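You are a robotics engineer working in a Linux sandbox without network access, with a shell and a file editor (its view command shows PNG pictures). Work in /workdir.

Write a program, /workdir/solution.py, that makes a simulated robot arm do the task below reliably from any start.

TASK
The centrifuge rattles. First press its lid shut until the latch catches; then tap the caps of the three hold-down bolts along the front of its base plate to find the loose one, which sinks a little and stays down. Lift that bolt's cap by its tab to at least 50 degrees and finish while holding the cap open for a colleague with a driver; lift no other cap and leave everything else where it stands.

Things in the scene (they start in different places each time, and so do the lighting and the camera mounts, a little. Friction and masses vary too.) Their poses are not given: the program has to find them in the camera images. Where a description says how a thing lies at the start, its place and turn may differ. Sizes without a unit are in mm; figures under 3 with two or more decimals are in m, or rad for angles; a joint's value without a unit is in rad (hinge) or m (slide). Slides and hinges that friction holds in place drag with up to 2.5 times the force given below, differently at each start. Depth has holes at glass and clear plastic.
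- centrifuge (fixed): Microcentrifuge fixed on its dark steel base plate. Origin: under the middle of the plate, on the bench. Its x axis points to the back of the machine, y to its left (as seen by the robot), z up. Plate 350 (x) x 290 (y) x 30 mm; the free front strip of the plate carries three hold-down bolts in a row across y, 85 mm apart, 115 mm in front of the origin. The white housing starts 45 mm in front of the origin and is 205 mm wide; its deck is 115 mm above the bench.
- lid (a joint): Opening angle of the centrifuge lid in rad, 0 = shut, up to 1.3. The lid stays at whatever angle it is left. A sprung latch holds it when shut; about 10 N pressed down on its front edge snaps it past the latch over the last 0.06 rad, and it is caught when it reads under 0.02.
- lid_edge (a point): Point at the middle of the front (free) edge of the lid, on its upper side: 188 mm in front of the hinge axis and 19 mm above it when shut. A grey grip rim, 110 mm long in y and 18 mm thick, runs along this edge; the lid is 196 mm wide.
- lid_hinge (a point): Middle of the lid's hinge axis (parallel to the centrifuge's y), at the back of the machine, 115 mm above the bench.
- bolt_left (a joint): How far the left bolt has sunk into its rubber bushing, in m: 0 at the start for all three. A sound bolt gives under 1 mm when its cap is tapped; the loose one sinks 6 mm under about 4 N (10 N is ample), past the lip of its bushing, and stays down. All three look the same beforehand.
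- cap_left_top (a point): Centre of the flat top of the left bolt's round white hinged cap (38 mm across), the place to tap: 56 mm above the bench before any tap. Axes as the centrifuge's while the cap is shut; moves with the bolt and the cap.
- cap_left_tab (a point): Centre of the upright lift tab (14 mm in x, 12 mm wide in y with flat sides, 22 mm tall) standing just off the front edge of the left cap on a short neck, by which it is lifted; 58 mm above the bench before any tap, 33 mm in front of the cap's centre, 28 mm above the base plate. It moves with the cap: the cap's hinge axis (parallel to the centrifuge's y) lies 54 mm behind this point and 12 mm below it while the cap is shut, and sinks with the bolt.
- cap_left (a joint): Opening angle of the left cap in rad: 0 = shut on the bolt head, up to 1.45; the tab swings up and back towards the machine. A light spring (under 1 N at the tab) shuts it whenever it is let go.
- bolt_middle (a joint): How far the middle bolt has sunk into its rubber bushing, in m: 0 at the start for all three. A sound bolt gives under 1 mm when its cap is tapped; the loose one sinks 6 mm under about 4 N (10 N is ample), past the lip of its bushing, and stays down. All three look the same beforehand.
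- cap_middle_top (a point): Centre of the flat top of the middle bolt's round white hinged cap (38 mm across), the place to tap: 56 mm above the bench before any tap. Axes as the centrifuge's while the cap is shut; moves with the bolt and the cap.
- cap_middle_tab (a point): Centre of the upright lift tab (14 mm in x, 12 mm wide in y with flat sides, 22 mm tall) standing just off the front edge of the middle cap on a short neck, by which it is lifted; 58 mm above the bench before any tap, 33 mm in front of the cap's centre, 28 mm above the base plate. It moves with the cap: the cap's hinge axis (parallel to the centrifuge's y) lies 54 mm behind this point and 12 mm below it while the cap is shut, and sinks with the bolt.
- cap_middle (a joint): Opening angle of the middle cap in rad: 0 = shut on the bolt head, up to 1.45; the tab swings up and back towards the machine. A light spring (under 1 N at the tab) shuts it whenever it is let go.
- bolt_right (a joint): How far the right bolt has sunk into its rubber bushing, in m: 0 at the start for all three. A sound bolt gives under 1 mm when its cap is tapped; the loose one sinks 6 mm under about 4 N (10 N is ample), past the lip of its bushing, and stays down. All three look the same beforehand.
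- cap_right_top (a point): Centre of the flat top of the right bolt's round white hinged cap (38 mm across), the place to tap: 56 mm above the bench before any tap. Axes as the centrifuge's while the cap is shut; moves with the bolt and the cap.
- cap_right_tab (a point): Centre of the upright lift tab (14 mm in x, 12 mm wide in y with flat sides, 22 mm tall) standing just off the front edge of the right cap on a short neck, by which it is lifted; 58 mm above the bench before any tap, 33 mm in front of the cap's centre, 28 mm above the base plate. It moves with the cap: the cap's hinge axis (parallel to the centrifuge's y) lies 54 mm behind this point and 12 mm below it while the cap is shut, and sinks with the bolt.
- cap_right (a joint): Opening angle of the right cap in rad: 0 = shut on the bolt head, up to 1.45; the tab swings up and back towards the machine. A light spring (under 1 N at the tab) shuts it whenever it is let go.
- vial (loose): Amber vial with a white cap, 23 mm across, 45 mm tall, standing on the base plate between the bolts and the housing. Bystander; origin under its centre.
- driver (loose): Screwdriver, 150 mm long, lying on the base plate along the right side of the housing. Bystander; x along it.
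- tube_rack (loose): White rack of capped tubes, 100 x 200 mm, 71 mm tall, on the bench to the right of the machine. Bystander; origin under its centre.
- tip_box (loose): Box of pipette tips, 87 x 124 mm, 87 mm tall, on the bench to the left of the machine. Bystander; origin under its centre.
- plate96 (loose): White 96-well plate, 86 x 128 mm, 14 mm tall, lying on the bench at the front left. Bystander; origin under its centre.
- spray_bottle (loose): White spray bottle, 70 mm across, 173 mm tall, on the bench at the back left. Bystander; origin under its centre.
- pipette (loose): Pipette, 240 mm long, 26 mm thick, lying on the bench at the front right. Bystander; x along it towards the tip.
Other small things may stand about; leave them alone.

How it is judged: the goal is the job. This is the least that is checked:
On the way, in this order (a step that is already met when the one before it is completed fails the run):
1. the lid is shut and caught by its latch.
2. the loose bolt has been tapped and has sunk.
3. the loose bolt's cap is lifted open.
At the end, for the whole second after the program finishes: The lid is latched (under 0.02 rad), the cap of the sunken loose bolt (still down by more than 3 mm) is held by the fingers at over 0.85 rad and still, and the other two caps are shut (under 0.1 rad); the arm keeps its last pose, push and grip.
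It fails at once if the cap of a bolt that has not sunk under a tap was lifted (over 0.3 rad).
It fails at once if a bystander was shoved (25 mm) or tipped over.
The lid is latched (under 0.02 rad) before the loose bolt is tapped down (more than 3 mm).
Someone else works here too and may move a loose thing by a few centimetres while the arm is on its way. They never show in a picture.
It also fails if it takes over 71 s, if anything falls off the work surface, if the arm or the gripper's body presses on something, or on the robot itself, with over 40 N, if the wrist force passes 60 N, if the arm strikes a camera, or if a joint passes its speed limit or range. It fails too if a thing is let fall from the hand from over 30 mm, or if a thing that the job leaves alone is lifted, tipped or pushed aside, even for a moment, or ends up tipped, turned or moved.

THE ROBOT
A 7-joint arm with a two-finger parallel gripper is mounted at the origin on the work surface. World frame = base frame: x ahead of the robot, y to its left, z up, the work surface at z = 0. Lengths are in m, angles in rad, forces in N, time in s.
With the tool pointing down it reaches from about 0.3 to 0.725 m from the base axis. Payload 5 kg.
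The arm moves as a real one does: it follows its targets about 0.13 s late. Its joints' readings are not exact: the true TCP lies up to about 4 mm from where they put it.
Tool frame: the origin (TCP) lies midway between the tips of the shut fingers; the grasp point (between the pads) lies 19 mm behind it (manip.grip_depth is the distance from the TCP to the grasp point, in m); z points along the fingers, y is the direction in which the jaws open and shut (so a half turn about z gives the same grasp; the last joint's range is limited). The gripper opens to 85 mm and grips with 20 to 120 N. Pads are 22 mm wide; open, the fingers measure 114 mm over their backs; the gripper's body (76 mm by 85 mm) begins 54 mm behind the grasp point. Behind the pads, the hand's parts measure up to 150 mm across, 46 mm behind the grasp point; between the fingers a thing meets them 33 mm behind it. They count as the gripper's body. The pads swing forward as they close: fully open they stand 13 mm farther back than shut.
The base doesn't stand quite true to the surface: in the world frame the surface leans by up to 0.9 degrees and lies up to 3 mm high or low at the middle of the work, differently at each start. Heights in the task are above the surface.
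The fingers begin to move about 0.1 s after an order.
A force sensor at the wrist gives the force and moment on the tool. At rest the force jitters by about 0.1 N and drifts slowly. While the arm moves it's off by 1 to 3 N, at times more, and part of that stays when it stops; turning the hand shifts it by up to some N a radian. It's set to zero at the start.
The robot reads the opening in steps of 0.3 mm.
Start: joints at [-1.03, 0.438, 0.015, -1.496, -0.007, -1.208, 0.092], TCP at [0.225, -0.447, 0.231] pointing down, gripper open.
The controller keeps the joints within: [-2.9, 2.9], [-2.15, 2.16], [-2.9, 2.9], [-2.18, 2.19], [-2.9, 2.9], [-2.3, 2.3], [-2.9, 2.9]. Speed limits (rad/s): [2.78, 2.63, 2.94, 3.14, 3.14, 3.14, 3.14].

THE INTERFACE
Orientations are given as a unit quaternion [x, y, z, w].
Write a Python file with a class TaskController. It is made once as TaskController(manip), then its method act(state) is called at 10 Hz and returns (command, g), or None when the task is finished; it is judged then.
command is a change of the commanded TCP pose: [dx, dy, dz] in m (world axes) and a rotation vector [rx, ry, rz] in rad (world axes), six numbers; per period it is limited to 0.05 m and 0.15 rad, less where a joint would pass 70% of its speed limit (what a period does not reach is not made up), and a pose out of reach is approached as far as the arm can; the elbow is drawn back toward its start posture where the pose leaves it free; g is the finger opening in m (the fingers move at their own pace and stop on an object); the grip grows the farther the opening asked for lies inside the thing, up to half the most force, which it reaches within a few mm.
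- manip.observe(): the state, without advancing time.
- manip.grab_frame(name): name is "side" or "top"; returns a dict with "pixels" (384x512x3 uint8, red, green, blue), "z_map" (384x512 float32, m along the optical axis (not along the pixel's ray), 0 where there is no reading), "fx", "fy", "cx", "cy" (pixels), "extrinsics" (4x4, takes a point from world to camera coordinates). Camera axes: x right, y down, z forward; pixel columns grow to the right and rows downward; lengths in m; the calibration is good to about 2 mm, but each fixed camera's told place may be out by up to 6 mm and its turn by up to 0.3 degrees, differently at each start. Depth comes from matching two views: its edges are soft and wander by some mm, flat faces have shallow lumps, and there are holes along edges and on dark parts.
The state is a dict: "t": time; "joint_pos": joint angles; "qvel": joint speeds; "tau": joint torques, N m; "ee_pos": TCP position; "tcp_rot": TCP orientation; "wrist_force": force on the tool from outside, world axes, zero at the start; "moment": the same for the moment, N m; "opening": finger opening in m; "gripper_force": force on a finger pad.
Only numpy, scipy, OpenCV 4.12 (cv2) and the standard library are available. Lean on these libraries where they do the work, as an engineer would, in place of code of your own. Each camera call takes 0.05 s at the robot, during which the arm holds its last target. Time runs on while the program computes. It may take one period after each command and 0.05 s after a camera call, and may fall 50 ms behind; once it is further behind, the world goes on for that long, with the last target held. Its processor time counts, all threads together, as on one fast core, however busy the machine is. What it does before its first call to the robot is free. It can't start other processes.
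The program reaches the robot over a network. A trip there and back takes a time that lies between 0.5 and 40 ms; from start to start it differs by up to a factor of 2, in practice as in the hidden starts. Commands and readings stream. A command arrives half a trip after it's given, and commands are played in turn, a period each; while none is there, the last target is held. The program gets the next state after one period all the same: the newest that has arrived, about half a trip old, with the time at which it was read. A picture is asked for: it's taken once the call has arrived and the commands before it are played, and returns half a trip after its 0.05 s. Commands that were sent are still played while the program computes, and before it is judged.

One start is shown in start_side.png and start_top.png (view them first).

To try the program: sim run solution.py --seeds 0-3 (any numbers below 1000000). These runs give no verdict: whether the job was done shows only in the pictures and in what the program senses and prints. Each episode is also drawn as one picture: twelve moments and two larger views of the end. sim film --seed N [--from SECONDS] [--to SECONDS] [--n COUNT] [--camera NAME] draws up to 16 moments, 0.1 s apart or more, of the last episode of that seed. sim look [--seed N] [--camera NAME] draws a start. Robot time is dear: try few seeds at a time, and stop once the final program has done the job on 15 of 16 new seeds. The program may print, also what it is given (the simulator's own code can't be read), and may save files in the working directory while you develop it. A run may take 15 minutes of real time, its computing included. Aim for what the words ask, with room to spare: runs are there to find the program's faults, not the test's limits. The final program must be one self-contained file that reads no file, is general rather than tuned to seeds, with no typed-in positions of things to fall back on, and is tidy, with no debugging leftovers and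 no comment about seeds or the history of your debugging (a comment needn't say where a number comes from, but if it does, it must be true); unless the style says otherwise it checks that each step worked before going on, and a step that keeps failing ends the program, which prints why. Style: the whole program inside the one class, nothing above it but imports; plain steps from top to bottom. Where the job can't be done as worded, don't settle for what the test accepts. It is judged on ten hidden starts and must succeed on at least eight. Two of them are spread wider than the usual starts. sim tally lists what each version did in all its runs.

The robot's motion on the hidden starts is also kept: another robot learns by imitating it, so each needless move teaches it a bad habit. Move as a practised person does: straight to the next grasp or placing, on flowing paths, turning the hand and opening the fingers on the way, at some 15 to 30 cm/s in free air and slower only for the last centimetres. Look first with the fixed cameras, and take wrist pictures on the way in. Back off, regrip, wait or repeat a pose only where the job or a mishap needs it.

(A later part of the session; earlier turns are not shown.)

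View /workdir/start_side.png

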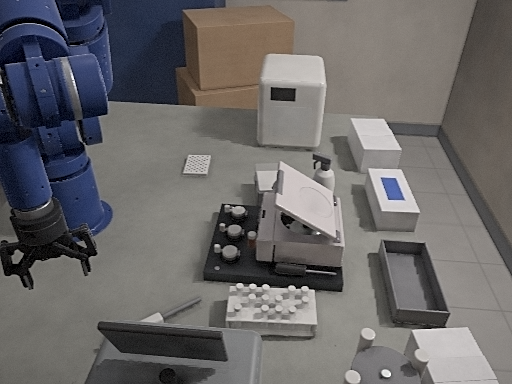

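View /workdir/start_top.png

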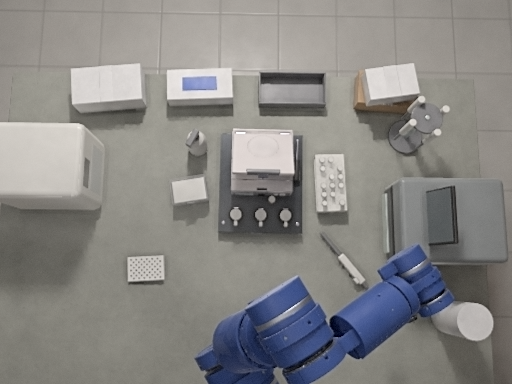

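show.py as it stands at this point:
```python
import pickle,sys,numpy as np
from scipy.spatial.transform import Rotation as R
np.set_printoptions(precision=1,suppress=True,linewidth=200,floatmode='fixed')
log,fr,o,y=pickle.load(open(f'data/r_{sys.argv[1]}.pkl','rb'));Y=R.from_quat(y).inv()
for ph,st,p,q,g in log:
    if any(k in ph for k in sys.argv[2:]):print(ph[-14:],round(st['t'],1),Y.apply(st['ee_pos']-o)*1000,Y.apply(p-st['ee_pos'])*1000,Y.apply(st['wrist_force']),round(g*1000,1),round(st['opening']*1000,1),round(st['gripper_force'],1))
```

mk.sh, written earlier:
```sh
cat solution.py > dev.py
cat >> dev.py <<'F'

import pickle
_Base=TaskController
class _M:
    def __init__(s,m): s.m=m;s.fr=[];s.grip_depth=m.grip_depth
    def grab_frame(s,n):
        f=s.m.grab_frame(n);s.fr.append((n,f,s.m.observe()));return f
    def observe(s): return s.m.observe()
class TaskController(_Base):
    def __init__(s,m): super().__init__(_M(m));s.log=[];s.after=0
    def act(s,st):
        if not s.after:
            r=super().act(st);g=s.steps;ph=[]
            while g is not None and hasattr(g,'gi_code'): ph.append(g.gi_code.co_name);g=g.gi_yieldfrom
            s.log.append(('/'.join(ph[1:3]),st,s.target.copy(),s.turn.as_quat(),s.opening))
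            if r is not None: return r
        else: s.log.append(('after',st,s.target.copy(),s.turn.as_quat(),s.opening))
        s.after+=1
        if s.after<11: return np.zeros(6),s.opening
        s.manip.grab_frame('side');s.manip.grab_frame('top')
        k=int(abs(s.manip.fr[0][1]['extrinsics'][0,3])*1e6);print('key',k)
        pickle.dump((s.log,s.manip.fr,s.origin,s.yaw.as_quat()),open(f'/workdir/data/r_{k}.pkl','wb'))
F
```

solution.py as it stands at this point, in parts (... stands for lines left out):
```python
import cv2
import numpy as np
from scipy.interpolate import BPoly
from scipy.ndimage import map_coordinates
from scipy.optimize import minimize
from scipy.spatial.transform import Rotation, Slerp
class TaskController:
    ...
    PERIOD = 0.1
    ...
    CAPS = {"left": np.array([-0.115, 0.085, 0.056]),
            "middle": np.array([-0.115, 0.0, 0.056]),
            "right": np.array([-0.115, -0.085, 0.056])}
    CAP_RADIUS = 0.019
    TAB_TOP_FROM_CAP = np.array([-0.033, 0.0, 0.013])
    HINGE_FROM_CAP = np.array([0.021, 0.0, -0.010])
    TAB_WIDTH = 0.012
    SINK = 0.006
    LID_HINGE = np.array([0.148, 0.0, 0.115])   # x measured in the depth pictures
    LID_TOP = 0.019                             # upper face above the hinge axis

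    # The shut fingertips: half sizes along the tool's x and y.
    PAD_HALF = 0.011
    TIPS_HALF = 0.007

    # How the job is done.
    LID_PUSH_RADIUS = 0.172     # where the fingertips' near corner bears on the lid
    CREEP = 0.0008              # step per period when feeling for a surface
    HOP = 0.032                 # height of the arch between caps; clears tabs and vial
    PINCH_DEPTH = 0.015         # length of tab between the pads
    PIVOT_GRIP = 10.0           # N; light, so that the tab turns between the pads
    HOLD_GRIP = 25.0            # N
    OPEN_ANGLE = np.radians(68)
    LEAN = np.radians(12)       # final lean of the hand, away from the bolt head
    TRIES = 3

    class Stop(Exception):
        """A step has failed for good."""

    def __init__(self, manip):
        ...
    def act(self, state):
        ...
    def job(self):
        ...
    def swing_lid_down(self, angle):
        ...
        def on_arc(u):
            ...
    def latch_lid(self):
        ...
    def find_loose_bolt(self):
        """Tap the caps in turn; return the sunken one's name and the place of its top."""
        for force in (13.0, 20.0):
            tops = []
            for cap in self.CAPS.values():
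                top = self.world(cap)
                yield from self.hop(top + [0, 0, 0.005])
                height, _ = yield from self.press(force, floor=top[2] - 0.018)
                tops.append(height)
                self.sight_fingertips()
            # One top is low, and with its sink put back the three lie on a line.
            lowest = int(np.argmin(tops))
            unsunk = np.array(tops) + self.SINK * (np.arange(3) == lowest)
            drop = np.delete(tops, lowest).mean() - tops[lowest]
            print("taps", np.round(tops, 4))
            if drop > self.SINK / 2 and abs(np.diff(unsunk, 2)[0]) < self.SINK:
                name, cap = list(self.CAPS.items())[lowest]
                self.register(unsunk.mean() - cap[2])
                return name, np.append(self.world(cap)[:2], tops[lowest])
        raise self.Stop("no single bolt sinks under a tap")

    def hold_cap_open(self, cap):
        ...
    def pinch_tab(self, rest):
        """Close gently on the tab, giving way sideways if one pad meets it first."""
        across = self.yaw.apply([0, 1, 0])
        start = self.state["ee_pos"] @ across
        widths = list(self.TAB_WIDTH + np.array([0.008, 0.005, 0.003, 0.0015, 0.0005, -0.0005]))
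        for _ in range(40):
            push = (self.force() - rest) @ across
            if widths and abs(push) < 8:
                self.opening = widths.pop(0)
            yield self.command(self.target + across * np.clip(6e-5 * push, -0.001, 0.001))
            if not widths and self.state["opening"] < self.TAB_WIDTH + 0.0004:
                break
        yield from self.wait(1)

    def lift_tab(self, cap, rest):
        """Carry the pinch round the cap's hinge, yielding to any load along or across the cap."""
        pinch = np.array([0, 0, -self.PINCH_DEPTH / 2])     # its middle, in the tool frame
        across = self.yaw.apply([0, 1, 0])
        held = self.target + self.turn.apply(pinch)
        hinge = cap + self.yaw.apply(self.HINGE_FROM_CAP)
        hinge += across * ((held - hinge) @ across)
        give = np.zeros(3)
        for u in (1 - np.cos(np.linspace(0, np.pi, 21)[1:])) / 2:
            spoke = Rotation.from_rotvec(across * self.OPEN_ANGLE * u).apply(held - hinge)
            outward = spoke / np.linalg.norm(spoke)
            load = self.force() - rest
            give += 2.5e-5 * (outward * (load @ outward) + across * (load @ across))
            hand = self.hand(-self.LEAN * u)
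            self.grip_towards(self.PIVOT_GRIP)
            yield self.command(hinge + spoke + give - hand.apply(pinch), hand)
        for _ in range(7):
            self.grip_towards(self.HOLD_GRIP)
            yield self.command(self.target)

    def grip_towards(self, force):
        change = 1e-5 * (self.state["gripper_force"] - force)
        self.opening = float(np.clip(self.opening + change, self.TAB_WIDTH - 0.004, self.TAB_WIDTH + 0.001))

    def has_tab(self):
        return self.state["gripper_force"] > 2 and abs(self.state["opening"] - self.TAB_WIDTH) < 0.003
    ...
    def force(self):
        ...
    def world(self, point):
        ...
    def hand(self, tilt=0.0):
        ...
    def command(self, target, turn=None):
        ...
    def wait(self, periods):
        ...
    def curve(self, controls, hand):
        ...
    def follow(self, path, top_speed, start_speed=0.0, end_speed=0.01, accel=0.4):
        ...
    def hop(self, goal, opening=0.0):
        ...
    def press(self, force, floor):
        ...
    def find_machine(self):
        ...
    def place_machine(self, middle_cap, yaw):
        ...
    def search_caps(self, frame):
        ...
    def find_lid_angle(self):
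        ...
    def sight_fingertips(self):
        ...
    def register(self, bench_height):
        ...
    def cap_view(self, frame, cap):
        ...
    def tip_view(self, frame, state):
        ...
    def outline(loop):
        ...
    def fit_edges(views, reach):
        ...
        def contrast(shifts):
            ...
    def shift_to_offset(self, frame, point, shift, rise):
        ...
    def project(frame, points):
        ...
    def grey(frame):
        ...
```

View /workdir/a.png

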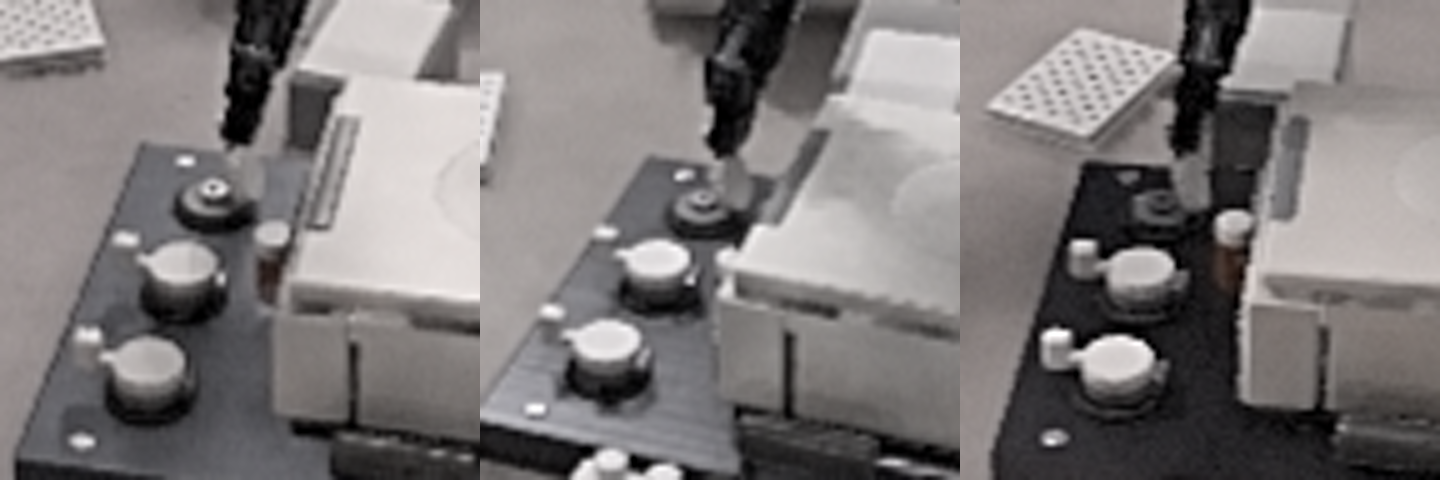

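```bash
cd /workdir; for k in 31086 11479 33462; do python3 show.py $k after | cut -c6- | sed -n '1p;3p;5p;7p;10p'; done; python3 show.py 11479 swing latch loose | cut -c1-110 | awk 'NR>22'
python3 - <<'E'
s=open('solution.py').read()
s=s.replace("""    # The shut fingertips: half sizes along the tool's x and y.
    PAD_HALF = 0.011
    TIPS_HALF = 0.007
""","""    # The shut fingertips: half sizes along the tool's x and y.
    PAD_HALF = 0.011
    TIPS_HALF = 0.0055
""")
s=s.replace("""            if drop > self.SINK / 2 and abs(np.diff(unsunk, 2)[0]) < self.SINK:""","""            if drop > self.SINK / 3 and abs(np.diff(unsunk, 2)[0]) < abs(np.diff(tops, 2)[0]):""")
s=s.replace("""    HOLD_GRIP = 25.0            # N
""","""    HOLD_GRIP = 25.0            # N
    SEATING = 5.0               # N towards the cap's hinge, so that the bolt is not pulled back up
""")
a=s.index("        give = np.zeros(3)");b=s.index("    def grip_towards")
s=s[:a]+'''        give = np.zeros(3)
        swing = (1 - np.cos(np.linspace(0, np.pi, 23)[1:])) / 2
        for u in np.append(swing, np.ones(6)):
            spoke = Rotation.from_rotvec(across * self.OPEN_ANGLE * u).apply(held - hinge)
            outward = spoke / np.linalg.norm(spoke)
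            load = self.force() - rest - self.SEATING * outward
            give += 2e-5 * (outward * (load @ outward) + across * (load @ across))
            hand = self.hand(-self.LEAN * u)
            self.grip_towards(self.PIVOT_GRIP if u < 1 else self.HOLD_GRIP)
            yield self.command(hinge + spoke + give - hand.apply(pinch), hand)
        yield from self.wait(3)

'''+s[b:]
s=s.replace("        start = self.state[\"ee_pos\"] @ across\n","")
open('solution.py','w').write(s)
E
sh mk.sh; python3 - <<'E'
s=open('dev.py').read()
s=s.replace("        if s.after<11: return np.zeros(6),s.opening","""        if s.after<11: return np.zeros(6),s.opening
        if s.after<45: return s.command(s.target+s.yaw.apply([-.00004,0,.0004])*(abs(st['wrist_force'][2])<28))[0],.0095""")
open('dev2.py','w').write(s)
E
sim run dev2.py --seeds 7 | tee out;  python3 show.py $(grep -o 'key [0-9]*' out|cut -c5-) pinch lift after | cut -c6-
```

```text
 20.5 [-100.4   86.2   90.8] [-0.2  0.5 -1.1] [-5.1 -3.1 12.4] 10.9 11.5 22.6
 20.7 [-100.3   86.2   90.8] [-0.3  0.5 -1.0] [-5.4 -3.2 14.1] 10.9 11.5 22.8
 20.9 [-100.2   86.3   90.8] [-0.4  0.5 -1.0] [-6.1 -3.5 15.7] 10.9 11.5 23.0
 21.1 [-100.1   86.3   90.8] [-0.4  0.5 -1.0] [-6.3 -3.1 17.3] 10.9 11.5 23.2
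 21.4 [-100.0   86.3   90.7] [-0.6  0.5 -0.9] [-7.2 -3.4 19.9] 10.9 11.5 23.4
 20.8 [-101.0   86.1   90.9] [ 0.2 -0.8 -0.2] [-3.0  3.8 -6.4] 10.9 11.2 22.7
 21.0 [-100.9   86.2   90.8] [ 0.0 -0.8 -0.2] [-3.4  3.4 -4.9] 10.9 11.2 22.8
 21.2 [-100.8   86.2   90.8] [-0.1 -0.8 -0.2] [-3.3  2.9 -3.6] 10.9 11.2 22.9
 21.4 [-100.6   86.2   90.8] [-0.2 -0.8 -0.2] [-3.7  3.0 -2.6] 10.9 11.2 23.0
 21.7 [-100.5   86.2   90.8] [-0.4 -0.9 -0.2] [-3.8  2.8 -0.9] 10.9 11.2 23.1
 19.8 [-100.8   87.3   89.7] [-0.1  0.7 -0.3] [-4.9 -4.6 11.4] 10.9 11.5 23.3
 20.0 [-100.7   87.3   89.7] [-0.2  0.7 -0.2] [-5.3 -4.6 14.4] 10.9 11.5 23.6
 20.2 [-100.6   87.3   89.6] [-0.3  0.7 -0.2] [-6.1 -4.5 16.5] 10.9 11.5 23.8
 20.4 [-100.6   87.3   89.6] [-0.4  0.7 -0.1] [-6.7 -4.5 18.7] 10.9 11.5 24.1
 20.7 [-100.4   87.3   89.5] [-0.5  0.7 -0.1] [-7.3 -4.5 21.5] 10.9 11.5 24.4
id_down/follow 2.5 [ -18.5 -188.4  320.3] [34.8 57.3 -3.8] [-0.9 -1.4  0.8] 0.0 0.0 0.0
id_down/follow 2.6 [  -5.9 -164.8  321.2] [35.4 57.9 -5.6] [ 0.5 -0.9 -0.5] 0.0 0.0 0.0
id_down/follow 2.7 [   6.2 -141.4  321.4] [36.0 58.6 -7.8] [0.1 0.0 0.1] 0.0 0.0 0.0
id_down/follow 2.8 [  19.2 -117.5  320.9] [ 35.2  58.4 -10.8] [ 0.1 -0.6 -0.5] 0.0 0.0 0.0
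id_down/follow 2.9 [ 32.3 -93.4 319.4] [ 32.1  54.7 -14.3] [-1.2 -0.6 -0.4] 0.0 0.0 0.0
id_down/follow 3.0 [ 44.8 -69.5 316.4] [ 27.0  47.6 -17.9] [ 0.7 -0.5  0.3] 0.0 0.0 0.0
id_down/follow 3.1 [ 57.0 -46.9 311.5] [ 19.1  37.3 -21.3] [ 0.1 -0.7  0.1] 0.0 0.0 0.0
id_down/follow 3.2 [ 66.8 -27.9 303.3] [ 10.2  25.5 -22.5] [ 0.5 -1.8  0.7] 0.0 0.0 0.0
id_down/follow 3.3 [ 72.6 -11.7 293.1] [  2.2  11.2 -21.6] [-1.5 -0.6  0.3] 0.0 0.0 0.0
id_down/follow 3.4 [ 76.5   1.6 285.9] [ -9.8  -2.1 -19.2] [0.1 0.8 0.2] 0.0 0.0 0.0
id_down/follow 3.5 [ 75.5   4.2 277.3] [-18.1  -4.7 -16.9] [-1.1 -0.2 -1.0] 0.0 0.0 0.0
id_down/follow 3.6 [ 69.5   0.0 269.9] [-21.1  -0.5 -16.5] [-0.3 -1.3 -0.4] 0.0 0.0 0.0
id_down/follow 3.7 [ 64.0   0.9 265.1] [-24.0  -1.3 -19.2] [ 0.0 -0.1 -0.6] 0.0 0.0 0.0
id_down/follow 3.8 [ 54.7   0.8 259.3] [-22.7  -1.3 -21.4] [ 2.2 -1.1  0.0] 0.0 0.0 1.1
id_down/follow 3.9 [ 45.4   0.7 251.7] [-20.9  -1.1 -22.4] [2.8 1.7 0.9] 0.0 -0.0 1.3
id_down/follow 4.0 [ 36.2   0.3 242.7] [-18.5  -0.8 -22.3] [0.5 1.7 3.1] 0.0 -0.0 1.4
id_down/follow 4.1 [ 27.9  -0.0 233.3] [-16.6  -0.4 -22.3] [0.4 1.8 3.6] 0.0 0.0 1.3
id_down/follow 4.2 [ 20.5  -0.2 224.0] [-15.0  -0.3 -22.8] [0.6 1.4 1.7] 0.0 0.0 1.3
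id_down/follow 4.3 [ 13.8  -0.0 214.7] [-13.4  -0.4 -23.6] [2.9 0.8 1.4] 0.0 0.0 1.1
id_down/follow 4.4 [  7.2   0.3 204.8] [-11.2  -0.7 -24.1] [ 2.9 -1.1  2.1] 0.0 -0.0 1.1
id_down/follow 4.5 [  0.3   0.7 193.9] [ -8.2  -1.2 -23.9] [2.1 1.0 2.1] 0.0 -0.0 1.1
id_down/follow 4.6 [ -5.9  -0.5 182.3] [ -4.9   0.0 -22.3] [0.5 1.4 1.7] 0.0 0.0 1.1
id_down/follow 4.7 [ -8.6  -2.6 172.5] [ -3.9   2.1 -19.5] [-0.3  1.5  2.3] 0.0 0.0 1.1
id_down/follow 4.8 [ -9.8  -4.4 163.2] [ -3.5   3.9 -14.1] [-1.5  1.2  2.7] 0.0 0.0 1.2
atch_lid/press 4.9 [-11.7  -4.0 154.7] [-1.5  3.5 -6.4] [-0.9 -2.2  2.2] 0.0 -0.0 1.0
atch_lid/press 5.0 [-12.9  -2.6 149.4] [-0.4  2.2 -1.8] [-0.4 -2.2  1.6] 0.0 -0.0 1.0
atch_lid/press 5.1 [-13.1  -1.5 147.8] [-0.1  1.0 -1.1] [ 0.3 -1.9  2.0] 0.0 -0.0 0.9
atch_lid/press 5.2 [-13.5  -0.5 147.9] [ 0.2  0.0 -1.9] [ 1.0 -1.5  1.8] 0.0 -0.0 0.7
atch_lid/press 5.3 [-13.8  -0.4 148.0] [ 0.6 -0.1 -2.8] [ 0.2 -0.2  0.4] 0.0 0.0 0.0
atch_lid/press 5.4 [-14.1  -1.4 147.7] [ 0.8  1.0 -3.4] [0.8 1.5 2.0] 0.0 0.0 1.0
atch_lid/press 5.5 [-14.5  -1.8 146.6] [ 1.2  1.4 -3.1] [-0.5  0.1  1.9] 0.0 0.0 1.0
atch_lid/press 5.6 [-14.3  -1.5 145.2] [ 1.1  1.0 -2.5] [-0.8 -1.8  2.1] 0.0 -0.0 1.1
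atch_lid/press 5.7 [-14.2  -1.3 144.2] [ 0.9  0.8 -1.4] [-2.9 -2.5  6.2] 0.0 -0.0 3.2
atch_lid/press 5.8 [-14.3  -1.3 143.6] [ 1.0  0.9 -0.9] [-4.3 -2.1 11.6] 0.0 -0.0 5.8
atch_lid/press 5.9 [-14.2  -1.3 143.6] [ 0.9  0.8 -1.7] [-5.3 -2.9 10.5] 0.0 -0.0 5.0
atch_lid/press 6.0 [-14.2  -1.3 143.6] [ 1.0  0.8 -2.4] [-5.1 -2.3 11.3] 0.0 -0.0 5.4
atch_lid/press 6.1 [-14.2  -1.3 143.3] [ 0.9  0.8 -3.0] [-6.7 -3.2 12.4] 0.0 -0.0 6.1
atch_lid/press 6.2 [-14.3  -1.3 142.7] [ 1.0  0.8 -2.3] [-7.5 -2.2 20.2] 0.0 -0.0 9.8
atch_lid/press 6.3 [-14.4  -1.3 141.9] [ 1.2  0.8 -2.3] [-7.3 -2.6 13.1] 0.0 -0.0 6.4
atch_lid/press 6.4 [-14.5  -1.2 141.1] [ 1.2  0.8 -2.3] [-4.6 -2.2  6.1] 0.0 -0.0 2.9
atch_lid/press 6.5 [-14.6  -1.2 140.3] [ 1.3  0.8 -1.6] [-5.6 -1.5 10.3] 0.0 -0.0 5.1
atch_lid/press 6.6 [-14.6  -1.2 139.6] [ 1.3  0.7 -1.6] [-5.2 -1.9  7.9] 0.0 -0.0 3.7
atch_lid/press 6.7 [-14.4  -1.1 138.9] [ 1.2  0.7 -1.8] [-2.1 -1.3  3.2] 0.0 -0.0 1.5
atch_lid/press 6.8 [-13.8  -0.9 138.6] [ 0.5  0.4 -2.3] [-2.3 -2.0  3.1] 0.0 -0.0 1.5
atch_lid/press 6.9 [-13.5  -0.8 138.1] [ 0.2  0.4 -2.5] [-4.5 -1.2  5.3] 0.0 -0.0 2.7
atch_lid/press 7.0 [-13.1  -0.7 137.4] [-0.2  0.2 -2.6] [ 0.2 -0.6  0.1] 0.0 -0.0 0.0
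atch_lid/press 7.1 [-12.7  -0.5 136.5] [-0.6  0.0 -2.6] [-0.2 -0.5  1.2] 0.0 0.0 0.5
atch_lid/press 7.2 [-12.5  -0.5 135.8] [-0.8  0.1 -2.7] [-0.2 -0.7  2.3] 0.0 -0.0 0.9
atch_lid/press 7.3 [-12.4  -0.5 135.2] [-0.9  0.1 -2.9] [ 0.1 -1.1  2.7] 0.0 -0.0 1.0
atch_lid/press 7.4 [-12.3  -0.5 134.5] [-1.0  0.0 -3.0] [-0.1 -0.9  1.9] 0.0 -0.0 0.7
atch_lid/press 7.5 [-12.2  -0.4 133.8] [-1.1 -0.1 -3.0] [-0.0 -1.3  1.4] 0.0 -0.0 0.6
atch_lid/press 7.6 [-12.0  -0.3 133.1] [-1.3 -0.1 -3.1] [ 0.0 -0.9  1.1] 0.0 -0.0 0.4
atch_lid/press 7.7 [-11.9  -0.3 132.6] [-1.3 -0.2 -2.6] [-2.4 -0.3 14.4] 0.0 -0.0 6.7
loose_bolt/hop 7.8 [-11.9  -0.3 132.5] [-1.4 -0.2  1.5] [-4.2 -0.7 19.3] 0.0 0.0 9.0
loose_bolt/hop 7.9 [-11.9  -0.3 132.5] [-1.6  0.0  8.6] [-2.7 -0.2 20.4] 0.0 0.0 9.6
loose_bolt/hop 8.0 [-12.0  -0.2 132.5] [-3.7  1.8 17.2] [-0.9 -1.6 18.7] 0.0 0.0 8.8
loose_bolt/hop 8.1 [-12.7  -0.4 133.5] [-8.0  6.3 20.9] [ 2.5 -0.2 -0.5] 0.0 -0.0 0.8
loose_bolt/hop 8.2 [-16.0  -0.4 138.6] [-13.6  13.8  16.9] [ 0.3 -1.0 -1.0] 0.0 0.0 0.0
loose_bolt/hop 8.3 [-18.3   4.5 147.9] [-22.6  18.6   5.8] [ 0.1 -0.5  0.1] 0.0 0.0 0.0
loose_bolt/hop 8.4 [-23.5  12.5 156.2] [-31.4  22.4  -6.8] [ 1.4 -0.5 -0.0] 0.0 0.0 0.0
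loose_bolt/hop 8.5 [-36.9  19.6 156.3] [-33.0  28.2 -13.2] [-0.1 -1.0 -0.0] 0.0 0.0 0.0
loose_bolt/hop 8.6 [-50.9  30.2 152.1] [-33.7  30.0 -17.0] [-0.0 -0.3  0.2] 0.0 0.0 0.0
loose_bolt/hop 8.7 [-65.6  42.9 146.5] [-32.4  28.7 -21.7] [ 1.4 -0.3 -0.1] 0.0 0.0 0.0
loose_bolt/hop 8.8 [-80.4  55.8 139.4] [-26.9  23.8 -26.7] [0.0 0.1 0.7] 0.0 0.0 0.0
loose_bolt/hop 8.9 [-94.3  67.8 130.3] [-18.3  16.3 -31.8] [-0.1  0.0  0.4] 0.0 0.0 0.0
loose_bolt/hop 9.0 [-104.7   77.9  121.9] [ -9.9   7.8 -38.1] [-1.2 -0.2  0.5] 0.0 0.0 0.0
loose_bolt/hop 9.1 [-110.6   85.0  112.3] [ -4.4   1.1 -39.7] [-1.1  0.7  1.2] 0.0 0.0 0.0
loose_bolt/hop 9.2 [-113.7   88.0   98.5] [ -1.4  -1.8 -33.4] [-0.4 -0.1 -0.5] 0.0 0.0 0.0
loose_bolt/hop 9.3 [-114.8   88.0   83.8] [ -0.2  -1.9 -24.3] [0.3 0.5 0.6] 0.0 0.0 0.0
ose_bolt/press 9.4 [-115.3   86.7   71.2] [  0.2  -0.6 -12.5] [-0.6 -0.4 -0.7] 0.0 0.0 0.0
ose_bolt/press 9.5 [-115.3   85.9   62.9] [ 0.2  0.3 -5.0] [ 0.0 -0.9 -0.7] 0.0 0.0 0.0
ose_bolt/press 9.6 [-115.0   85.2   59.6] [-0.0  0.9 -2.5] [ 0.0 -0.4  0.0] 0.0 0.0 0.0
ose_bolt/press 9.7 [-114.2   85.3   59.3] [-0.8  0.8 -3.0] [ 0.2 -0.2  0.1] 0.0 0.0 0.0
ose_bolt/press 9.8 [-113.9   85.7   59.3] [-1.1  0.4 -3.8] [-0.1 -0.3  0.5] 0.0 0.0 0.0
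ose_bolt/press 9.9 [-114.2   86.1   58.2] [-0.8  0.1 -3.6] [ 0.0 -0.2  0.3] 0.0 0.0 0.0
ose_bolt/press 10.0 [-114.3   86.1   57.0] [-0.7  0.1 -2.3] [-0.2 -0.3  9.1] 0.0 -0.0 4.5
ose_bolt/press 10.1 [-114.3   86.1   56.2] [-0.7  0.1 -2.3] [0.3 0.1 8.7] 0.0 -0.0 4.4
ose_bolt/press 10.2 [-114.4   86.1   55.7] [-0.7  0.1 -2.6] [0.9 0.3 7.4] 0.0 -0.0 3.8
ose_bolt/press 10.3 [-114.3   86.1   55.3] [-0.7  0.0 -3.0] [0.8 0.3 6.9] 0.0 -0.0 3.4
ose_bolt/press 10.4 [-114.3   86.1   54.5] [-0.7  0.0 -3.0] [1.2 0.3 1.7] 0.0 0.0 0.9
ose_bolt/press 10.5 [-114.4   86.1   53.5] [-0.7  0.0 -2.8] [0.9 0.2 1.7] 0.0 0.0 0.8
ose_bolt/press 10.6 [-114.4   86.1   52.6] [-0.6 -0.0 -1.9] [1.4 0.8 4.8] 0.0 0.0 2.5
ose_bolt/press 10.7 [-114.4   86.1   51.8] [-0.6 -0.0 -1.9] [1.6 0.7 6.4] 0.0 0.0 3.2
ose_bolt/press 10.8 [-114.4   86.1   51.6] [-0.6 -0.0 -1.7] [ 0.3  1.0 13.8] 0.0 0.0 6.8
loose_bolt/hop 10.9 [-114.4   86.2   51.4] [-0.6 -0.0  2.5] [-1.2  0.5 17.8] 0.0 0.0 8.7
loose_bolt/hop 11.1 [-114.4   86.1   51.3] [-0.6 -0.2  9.4] [-0.6  1.1 21.1] 0.0 0.0 10.4
loose_bolt/hop 11.2 [-114.5   86.2   51.3] [-0.6 -2.0 19.4] [ 1.1  0.7 20.9] 0.0 0.0 10.3
loose_bolt/hop 11.3 [-115.8   85.3   52.0] [ 0.7 -7.0 27.3] [ 0.6  0.8 -0.5] 0.0 0.0 0.2
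loose_bolt/hop 11.4 [-119.8   82.5   57.7] [  4.7 -15.1  27.8] [-0.6 -0.4 -0.9] 0.0 0.0 0.0
loose_bolt/hop 11.5 [-119.4   82.0   69.9] [  4.4 -30.4  19.6] [-1.3  0.3 -0.4] 0.0 0.0 0.0
loose_bolt/hop 11.6 [-114.4   77.0   83.4] [ -0.6 -43.0   8.0] [0.7 1.8 1.0] 0.0 0.0 0.0
loose_bolt/hop 11.7 [-114.5   59.6   90.0] [ -0.6 -40.2   0.7] [-0.1 -0.3  1.3] 0.0 0.0 0.0
loose_bolt/hop 11.8 [-116.5   38.1   92.0] [  1.5 -29.1  -4.8] [-0.9 -1.5  0.4] 0.0 0.0 0.0
loose_bolt/hop 11.9 [-115.1   21.8   92.1] [  0.1 -18.5 -11.7] [ 0.3 -1.6  0.8] 0.0 0.0 0.0
loose_bolt/hop 12.0 [-114.3   10.4   89.7] [ -0.8  -9.1 -19.1] [ 0.5 -0.6  0.6] 0.0 0.0 0.0
loose_bolt/hop 12.1 [-113.7    4.3   85.4] [ -1.4  -3.2 -21.8] [ 0.1 -0.6  0.0] 0.0 0.0 0.0
loose_bolt/hop 12.2 [-112.6    2.7   79.7] [ -2.4  -1.5 -20.2] [ 0.5 -0.8  1.1] 0.0 0.0 0.0
ose_bolt/press 12.3 [-113.5    1.6   70.2] [ -1.6  -0.5 -11.6] [-0.4 -0.5  0.2] 0.0 0.0 0.0
ose_bolt/press 12.4 [-114.8    0.4   61.9] [-0.3  0.7 -4.0] [ 0.5 -0.8 -0.2] 0.0 0.0 0.0
ose_bolt/press 12.5 [-115.1   -0.2   58.4] [ 0.1  1.3 -1.3] [-0.1 -0.5 -0.2] 0.0 0.0 0.0
ose_bolt/press 12.6 [-114.4   -0.2   58.3] [-0.7  1.4 -2.0] [-0.1 -0.7  0.1] 0.0 0.0 0.0
ose_bolt/press 12.7 [-113.7   -0.2   58.3] [-1.3  1.4 -2.9] [-0.1 -0.8  0.1] 0.0 0.0 0.0
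ose_bolt/press 12.8 [-113.3   -0.1   58.3] [-1.8  1.2 -3.6] [-0.3 -0.8  0.4] 0.0 0.0 0.0
ose_bolt/press 12.9 [-113.8    0.3   57.1] [-1.2  0.9 -3.2] [-0.1 -0.7  0.1] 0.0 0.0 0.0
ose_bolt/press 13.0 [-114.1    0.4   56.0] [-0.9  0.8 -2.1] [ 0.2 -1.4 19.4] 0.0 -0.0 9.7
loose_bolt/hop 13.1 [-114.1    0.3   55.7] [-1.0  0.8  2.2] [-2.9  0.1 28.3] 0.0 0.0 14.2
loose_bolt/hop 13.2 [-114.1    0.3   55.7] [-0.9  0.6  9.0] [-1.2 -1.8 27.8] 0.0 0.0 13.9
loose_bolt/hop 13.3 [-114.2    0.3   55.7] [-0.9 -1.1 18.9] [-0.2 -0.4 27.3] 0.0 0.0 13.6
loose_bolt/hop 13.4 [-115.4   -0.3   56.6] [ 0.3 -6.3 26.2] [1.9 0.5 0.4] 0.0 0.0 0.5
loose_bolt/hop 13.6 [-119.9   -2.7   62.3] [  4.9 -14.6  26.2] [-0.8 -1.1 -0.3] 0.0 0.0 0.0
loose_bolt/hop 13.7 [-119.4   -3.4   73.8] [  4.3 -29.4  18.0] [-0.4 -0.1 -0.0] 0.0 0.0 0.0
loose_bolt/hop 13.8 [-114.3   -8.7   86.3] [ -0.7 -41.9   6.7] [1.1 0.1 1.0] 0.0 0.0 0.0
loose_bolt/hop 13.8 [-111.8  -23.7   93.2] [ -3.3 -41.7  -1.6] [ 0.2 -0.2  1.3] 0.0 0.0 0.0
loose_bolt/hop 13.9 [-115.3  -45.2   94.2] [  0.2 -30.8  -6.6] [ 0.2 -0.6  0.2] 0.0 0.0 0.0
loose_bolt/hop 14.1 [-115.6  -62.6   93.5] [  0.6 -19.1 -13.0] [ 0.2 -1.2 -0.4] 0.0 0.0 0.0
loose_bolt/hop 14.2 [-114.5  -74.3   90.4] [ -0.5  -9.4 -19.8] [-0.8 -1.1  0.2] 0.0 0.0 0.0
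loose_bolt/hop 14.2 [-113.3  -80.5   86.7] [ -1.8  -3.4 -23.1] [ 0.5 -0.7  0.0] 0.0 0.0 0.0
loose_bolt/hop 14.3 [-112.5  -82.6   79.7] [ -2.6  -1.3 -20.2] [ 0.2 -0.8 -0.2] 0.0 0.0 0.0
ose_bolt/press 14.4 [-114.0  -83.5   69.2] [ -1.0  -0.3 -10.5] [ 0.0 -0.4 -0.1] 0.0 0.0 0.0
ose_bolt/press 14.6 [-115.5  -84.3   61.1] [ 0.4  0.5 -3.3] [-0.3 -0.8 -0.0] 0.0 0.0 0.0
ose_bolt/press 14.7 [-115.6  -84.8   58.3] [ 0.5  0.9 -1.2] [ 0.0 -0.3 -0.1] 0.0 0.0 0.0
ose_bolt/press 14.8 [-114.7  -84.8   58.3] [-0.4  0.9 -2.1] [-0.2 -0.6  0.2] 0.0 0.0 0.0
ose_bolt/press 14.8 [-114.0  -84.8   58.4] [-1.0  1.0 -2.9] [-0.3 -0.7  0.4] 0.0 0.0 0.0
ose_bolt/press 14.9 [-113.5  -84.8   58.3] [-1.6  0.9 -3.6] [-0.1 -0.7  0.4] 0.0 0.0 0.0
ose_bolt/press 15.1 [-114.1  -85.3   57.0] [-1.0  1.4 -3.1] [-0.5 -0.5  0.5] 0.0 0.0 0.0
ose_bolt/press 15.2 [-114.5  -85.4   55.6] [-0.5  1.6 -1.7] [-0.6 -1.1  5.2] 0.0 -0.0 2.5
ose_bolt/press 15.2 [-114.6  -85.4   54.9] [-0.4  1.5 -1.0] [-1.9 -2.7 17.5] 0.0 -0.0 8.6
seed 7: ran (25.98 s, 0.17 s of it while the program computed)
  peaks (forces smoothed over 0.04 s; joint_speed as a share of its limit): {'wrist_N': 46.9, 'joint_speed': 0.18}
  printed:
    machine 0.88 [0.605 0.109 0.   ] -0.44 [-1.44 -1.45] 2.09
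    lid 0.877511546476699 733
    latch 0.1356799366659758 True
    offset [3.8 3.5 1.7] [-2.71 -0.41] 1.67
    taps [0.0599 0.0587 0.0518]
    offset [3.9 3.4 2.8] [-2.74 -0.15] 1.34
    Done: the right bolt is the loose one, and its cap is held open.
    key 13323
seed 7 drawn, picture: /workdir/pics/film_14_7.png
1 run
pinch_tab 16.3 [-150.0  -85.6   46.2] [1.0 0.6 0.8] [-0.3  0.6  0.2] 20.0 28.0 0.0
pinch_tab 16.4 [-149.8  -85.3   46.2] [0.8 0.3 0.8] [-0.4  0.3 -0.1] 17.0 28.0 0.0
pinch_tab 16.5 [-149.8  -85.3   46.2] [0.8 0.2 0.8] [-0.6  0.2  0.0] 15.0 20.1 0.0
pinch_tab 16.6 [-149.4  -86.1   46.3] [0.4 1.0 0.7] [-0.5  0.2  0.2] 13.5 17.1 0.0
pinch_tab 16.7 [-149.2  -86.6   46.4] [0.2 1.5 0.6] [-0.4  0.1  0.2] 12.5 15.0 0.0
pinch_tab 16.8 [-149.3  -86.4   46.4] [0.3 1.6 0.6] [ 0.9  4.8 -0.2] 11.5 13.6 2.3
pinch_tab 16.9 [-149.2  -86.0   46.4] [0.2 1.5 0.6] [-1.3  5.9  0.6] 11.5 12.7 3.0
pinch_tab 17.0 [-149.3  -85.9   46.4] [0.3 1.3 0.6] [0.5 7.5 0.5] 11.5 11.8 12.5
/lift_tab 17.1 [-149.4  -85.7   46.4] [0.7 1.3 0.9] [ 4.8  5.1 -1.1] 11.5 11.8 12.1
/lift_tab 17.2 [-149.3  -86.0   46.5] [1.0 1.7 1.7] [ 1.8  8.6 -0.9] 11.5 11.8 12.8
/lift_tab 17.3 [-149.4  -85.8   46.5] [1.8 1.7 3.3] [ 5.3  6.9 -2.0] 11.6 11.8 12.4
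/lift_tab 17.4 [-149.1  -85.3   46.8] [2.4 1.1 5.0] [-0.5 -0.8 -1.3] 11.6 11.8 11.0
/lift_tab 17.5 [-148.7  -85.5   48.5] [3.0 1.4 6.0] [-1.1  3.1 -3.9] 11.6 11.8 11.7
/lift_tab 17.6 [-147.5  -86.3   50.8] [3.2 2.4 6.9] [-12.1  12.5   0.1] 11.6 11.8 14.2
/lift_tab 17.7 [-146.8  -86.3   52.7] [4.3 2.6 8.4] [-9.7 10.7 -0.4] 11.7 11.8 14.1
/lift_tab 17.8 [-145.5  -86.2   55.6] [5.2 2.6 9.0] [-8.2  8.5 -0.7] 11.7 11.8 13.5
/lift_tab 17.9 [-143.5  -86.2   59.2] [5.9 2.8 9.0] [-7.8  7.1 -0.5] 11.8 11.8 13.3
/lift_tab 18.0 [-141.0  -86.1   63.1] [6.5 2.8 8.6] [-5.2  5.7 -0.3] 11.8 11.8 12.5
/lift_tab 18.1 [-137.7  -86.0   67.6] [6.6 2.7 7.3] [-2.5  2.8 -1.8] 11.8 11.8 10.8
/lift_tab 18.2 [-133.2  -85.8   72.7] [6.0 2.5 5.0] [ 1.4 -0.1 -6.0] 11.8 11.8 8.6
/lift_tab 18.3 [-128.3  -85.7   77.8] [5.1 2.3 2.2] [ 4.7 -1.7 -9.0] 11.7 11.8 7.1
/lift_tab 18.4 [-124.4  -85.8   81.1] [5.2 2.4 0.8] [ 2.3 -1.9 -8.9] 11.7 11.8 7.0
/lift_tab 18.5 [-121.0  -85.9   83.3] [5.6 2.5 0.1] [ 0.4 -1.6 -7.0] 11.7 11.8 7.3
/lift_tab 18.6 [-117.6  -85.9   85.0] [ 5.9  2.4 -0.4] [-0.4 -2.2 -5.4] 11.7 11.8 7.4
/lift_tab 18.7 [-115.1  -85.5   85.8] [ 6.6  1.9 -0.3] [-3.9 -5.7  4.3] 11.6 11.8 7.7
/lift_tab 18.8 [-112.5  -85.3   86.2] [6.7 1.5 0.1] [-5.6 -7.6 11.4] 11.6 11.8 8.3
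/lift_tab 18.9 [-109.0  -85.4   87.0] [ 5.5  1.5 -0.2] [-3.4 -6.7  6.3] 11.6 11.8 8.0
/lift_tab 19.0 [-106.0  -85.4   87.7] [ 4.1  1.3 -0.7] [-2.5 -7.4  0.0] 11.6 11.8 8.0
/lift_tab 19.1 [-103.9  -85.4   88.1] [ 3.1  1.1 -1.1] [-2.2 -7.7 -1.1] 11.6 11.8 8.3
/lift_tab 19.2 [-102.4  -85.3   88.2] [ 1.9  0.9 -1.3] [-2.1 -8.2  0.7] 11.4 11.8 8.9
/lift_tab 19.3 [-101.4  -85.3   88.3] [ 0.9  0.7 -1.4] [-2.8 -8.1  2.9] 11.2 11.8 9.4
/lift_tab 19.4 [-101.1  -85.4   88.3] [ 0.6  0.6 -1.4] [-3.6 -7.3  4.1] 11.1 11.8 12.5
/lift_tab 19.5 [-101.1  -85.4   88.3] [ 0.6  0.4 -1.4] [-3.7 -7.6  4.2] 11.0 11.5 15.5
/lift_tab 19.6 [-101.1  -85.4   88.3] [ 0.6  0.3 -1.4] [-4.1 -7.1  5.7] 11.0 11.5 18.1
/lift_tab 19.7 [-101.0  -85.4   88.3] [ 0.5  0.2 -1.3] [-5.0 -7.0  7.3] 10.9 11.5 20.1
/lift_tab 19.8 [-100.9  -85.4   88.3] [ 0.4  0.0 -1.2] [-5.3 -6.8  9.1] 10.9 11.5 21.5
/lift_tab 19.9 [-100.9  -85.4   88.2] [ 0.3  0.1 -1.2] [-5.8 -6.5 10.4] 10.9 11.5 22.6
/lift_tab 20.0 [-100.8  -85.5   88.2] [ 0.2  0.1 -1.2] [-6.6 -6.6 11.9] 10.9 11.5 23.4
/lift_tab 20.1 [-100.7  -85.5   88.2] [ 0.2  0.1 -1.2] [-6.6 -6.5 13.0] 10.9 11.5 23.5
 20.3 [-100.6  -85.4   88.2] [ 0.1  0.1 -1.1] [-6.9 -6.9 15.0] 10.9 11.5 23.8
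 20.4 [-100.6  -85.4   88.2] [ 0.0  0.0 -1.1] [-7.2 -7.0 15.9] 10.9 11.5 23.9
 20.5 [-100.5  -85.4   88.1] [-0.0  0.0 -1.1] [-7.5 -7.3 16.7] 10.9 11.5 24.0
 20.6 [-100.4  -85.4   88.1] [-0.1  0.0 -1.1] [-7.1 -7.3 17.7] 10.9 11.5 24.1
 20.7 [-100.4  -85.4   88.1] [-0.2 -0.0 -1.1] [-7.4 -7.4 18.3] 10.9 11.5 24.2
 20.8 [-100.3  -85.4   88.1] [-0.2 -0.0 -1.1] [-7.3 -7.6 19.1] 10.9 11.5 24.2
 20.9 [-100.3  -85.4   88.1] [-0.3 -0.0 -1.0] [-7.3 -7.5 19.9] 10.9 11.5 24.3
 21.0 [-100.2  -85.4   88.1] [-0.3 -0.0 -1.0] [-7.0 -7.6 20.1] 10.9 11.5 24.4
 21.1 [-100.2  -85.3   88.1] [-0.4 -0.0 -1.0] [-7.3 -7.7 21.2] 10.9 11.5 24.5
 21.2 [-100.2  -85.3   88.0] [-0.4 -0.0 -1.0] [-7.6 -7.7 21.9] 10.9 11.5 24.6
 21.3 [-100.1  -85.3   88.0] [-0.5 -0.1 -0.6] [-7.7 -8.0 22.3] 10.9 11.5 24.6
 21.4 [-100.4  -85.4   88.1] [-0.2  0.0 -0.3] [-6.2 -7.1 22.7] 10.9 10.6 51.5
 21.5 [-100.5  -85.4   88.1] [-0.2 -0.0  0.2] [-6.1 -7.7 23.4] 10.9 10.6 51.6
 21.6 [-100.7  -85.5   88.1] [0.0 0.1 0.5] [-4.7 -6.1 20.1] 10.9 10.6 51.3
 21.7 [-100.6  -85.5   88.1] [-0.1  0.1  0.9] [-5.0 -5.4 20.7] 10.9 10.6 51.4
 21.8 [-100.8  -85.6   88.1] [0.1 0.2 1.3] [-4.1 -5.2 18.7] 10.9 10.6 51.2
 21.9 [-100.9  -85.5   88.1] [0.1 0.1 1.7] [-3.2 -5.9 18.4] 10.9 10.6 51.2
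 22.0 [-100.9  -85.5   88.1] [0.1 0.1 2.1] [-2.8 -5.7 18.2] 10.9 10.6 51.2
 22.1 [-101.2  -85.6   88.2] [0.3 0.2 2.5] [-1.6 -5.2 15.5] 10.9 10.6 51.0
 22.2 [-101.2  -85.5   88.2] [0.3 0.1 2.9] [-1.8 -5.8 15.9] 10.9 10.6 51.1
 22.3 [-101.4  -85.7   88.2] [0.4 0.3 3.2] [-0.7 -3.6 11.3] 10.9 10.6 50.6
 22.4 [-101.3  -85.5   88.6] [0.3 0.1 3.3] [ 0.0 -5.5 -2.6] 10.9 10.6 49.5
 22.5 [-101.2  -85.5   88.7] [0.2 0.1 3.5] [-0.0 -6.0 -7.6] 10.9 10.6 49.1
 22.6 [-101.2  -85.5   88.8] [0.1 0.1 3.8] [ 0.4 -5.8 -9.7] 10.9 10.6 49.0
 22.7 [-101.4  -85.6   89.1] [0.3 0.2 3.9] [ 1.2 -4.2 -9.7] 10.9 10.6 49.0
 22.8 [-101.4  -85.7   89.6] [0.2 0.3 3.8] [  1.0  -3.3 -11.0] 10.9 10.6 48.9
 22.9 [-101.1  -85.4   90.9] [-0.2  0.0  3.0] [  0.3  -4.2 -28.7] 10.9 10.6 47.3
 23.0 [-100.8  -85.0   91.9] [-0.4 -0.4  1.9] [ -0.2  -7.4 -47.2] 10.9 10.6 45.9
 23.1 [-100.8  -85.0   92.1] [-0.5 -0.3  1.7] [ -0.7  -6.7 -45.5] 10.9 10.6 46.2
 23.2 [-100.8  -85.1   92.1] [-0.5 -0.3  1.7] [ -0.7  -6.3 -44.6] 10.9 10.6 46.3
 23.3 [-100.7  -85.1   92.1] [-0.5 -0.3  1.7] [ -0.7  -6.1 -44.4] 10.9 10.6 46.3
 23.4 [-100.7  -85.1   92.1] [-0.5 -0.2  1.7] [ -0.7  -5.9 -44.5] 10.9 10.6 46.3
 23.5 [-100.7  -85.2   92.1] [-0.5 -0.2  1.7] [ -1.0  -5.5 -44.4] 10.9 10.6 46.3
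 23.6 [-100.7  -85.2   92.1] [-0.5 -0.2  1.7] [ -1.0  -5.3 -44.3] 10.9 10.6 46.3
 23.7 [-100.7  -85.2   92.1] [-0.6 -0.2  1.7] [ -1.1  -5.0 -44.3] 10.9 10.6 46.3
 23.8 [-100.7  -85.2   92.1] [-0.6 -0.1  1.7] [ -1.1  -4.6 -44.3] 10.9 10.6 46.3
 23.9 [-100.8  -85.0   92.1] [-0.5 -0.4  1.7] [ -0.6  -7.6 -43.6] 10.9 10.6 46.5
 24.0 [-100.7  -85.0   92.1] [-0.6 -0.4  1.8] [ -1.3  -7.5 -42.3] 10.9 10.6 46.6
 24.1 [-100.6  -85.0   92.1] [-0.6 -0.3  1.8] [ -1.3  -7.1 -42.1] 10.9 10.6 46.6
 24.2 [-100.6  -85.1   92.1] [-0.6 -0.3  1.8] [ -1.5  -6.7 -42.1] 10.9 10.6 46.6
 24.3 [-100.6  -85.1   92.1] [-0.6 -0.3  1.8] [ -1.5  -6.7 -42.0] 10.9 10.6 46.6
 24.4 [-100.6  -85.1   92.1] [-0.6 -0.3  1.8] [ -1.5  -6.5 -41.9] 10.9 10.6 46.6
 24.5 [-100.6  -85.1   92.1] [-0.6 -0.3  1.8] [ -1.6  -6.4 -42.0] 10.9 10.6 46.6
 24.6 [-100.6  -85.1   92.1] [-0.6 -0.3  1.8] [ -1.6  -6.1 -41.8] 10.9 10.6 46.6
```

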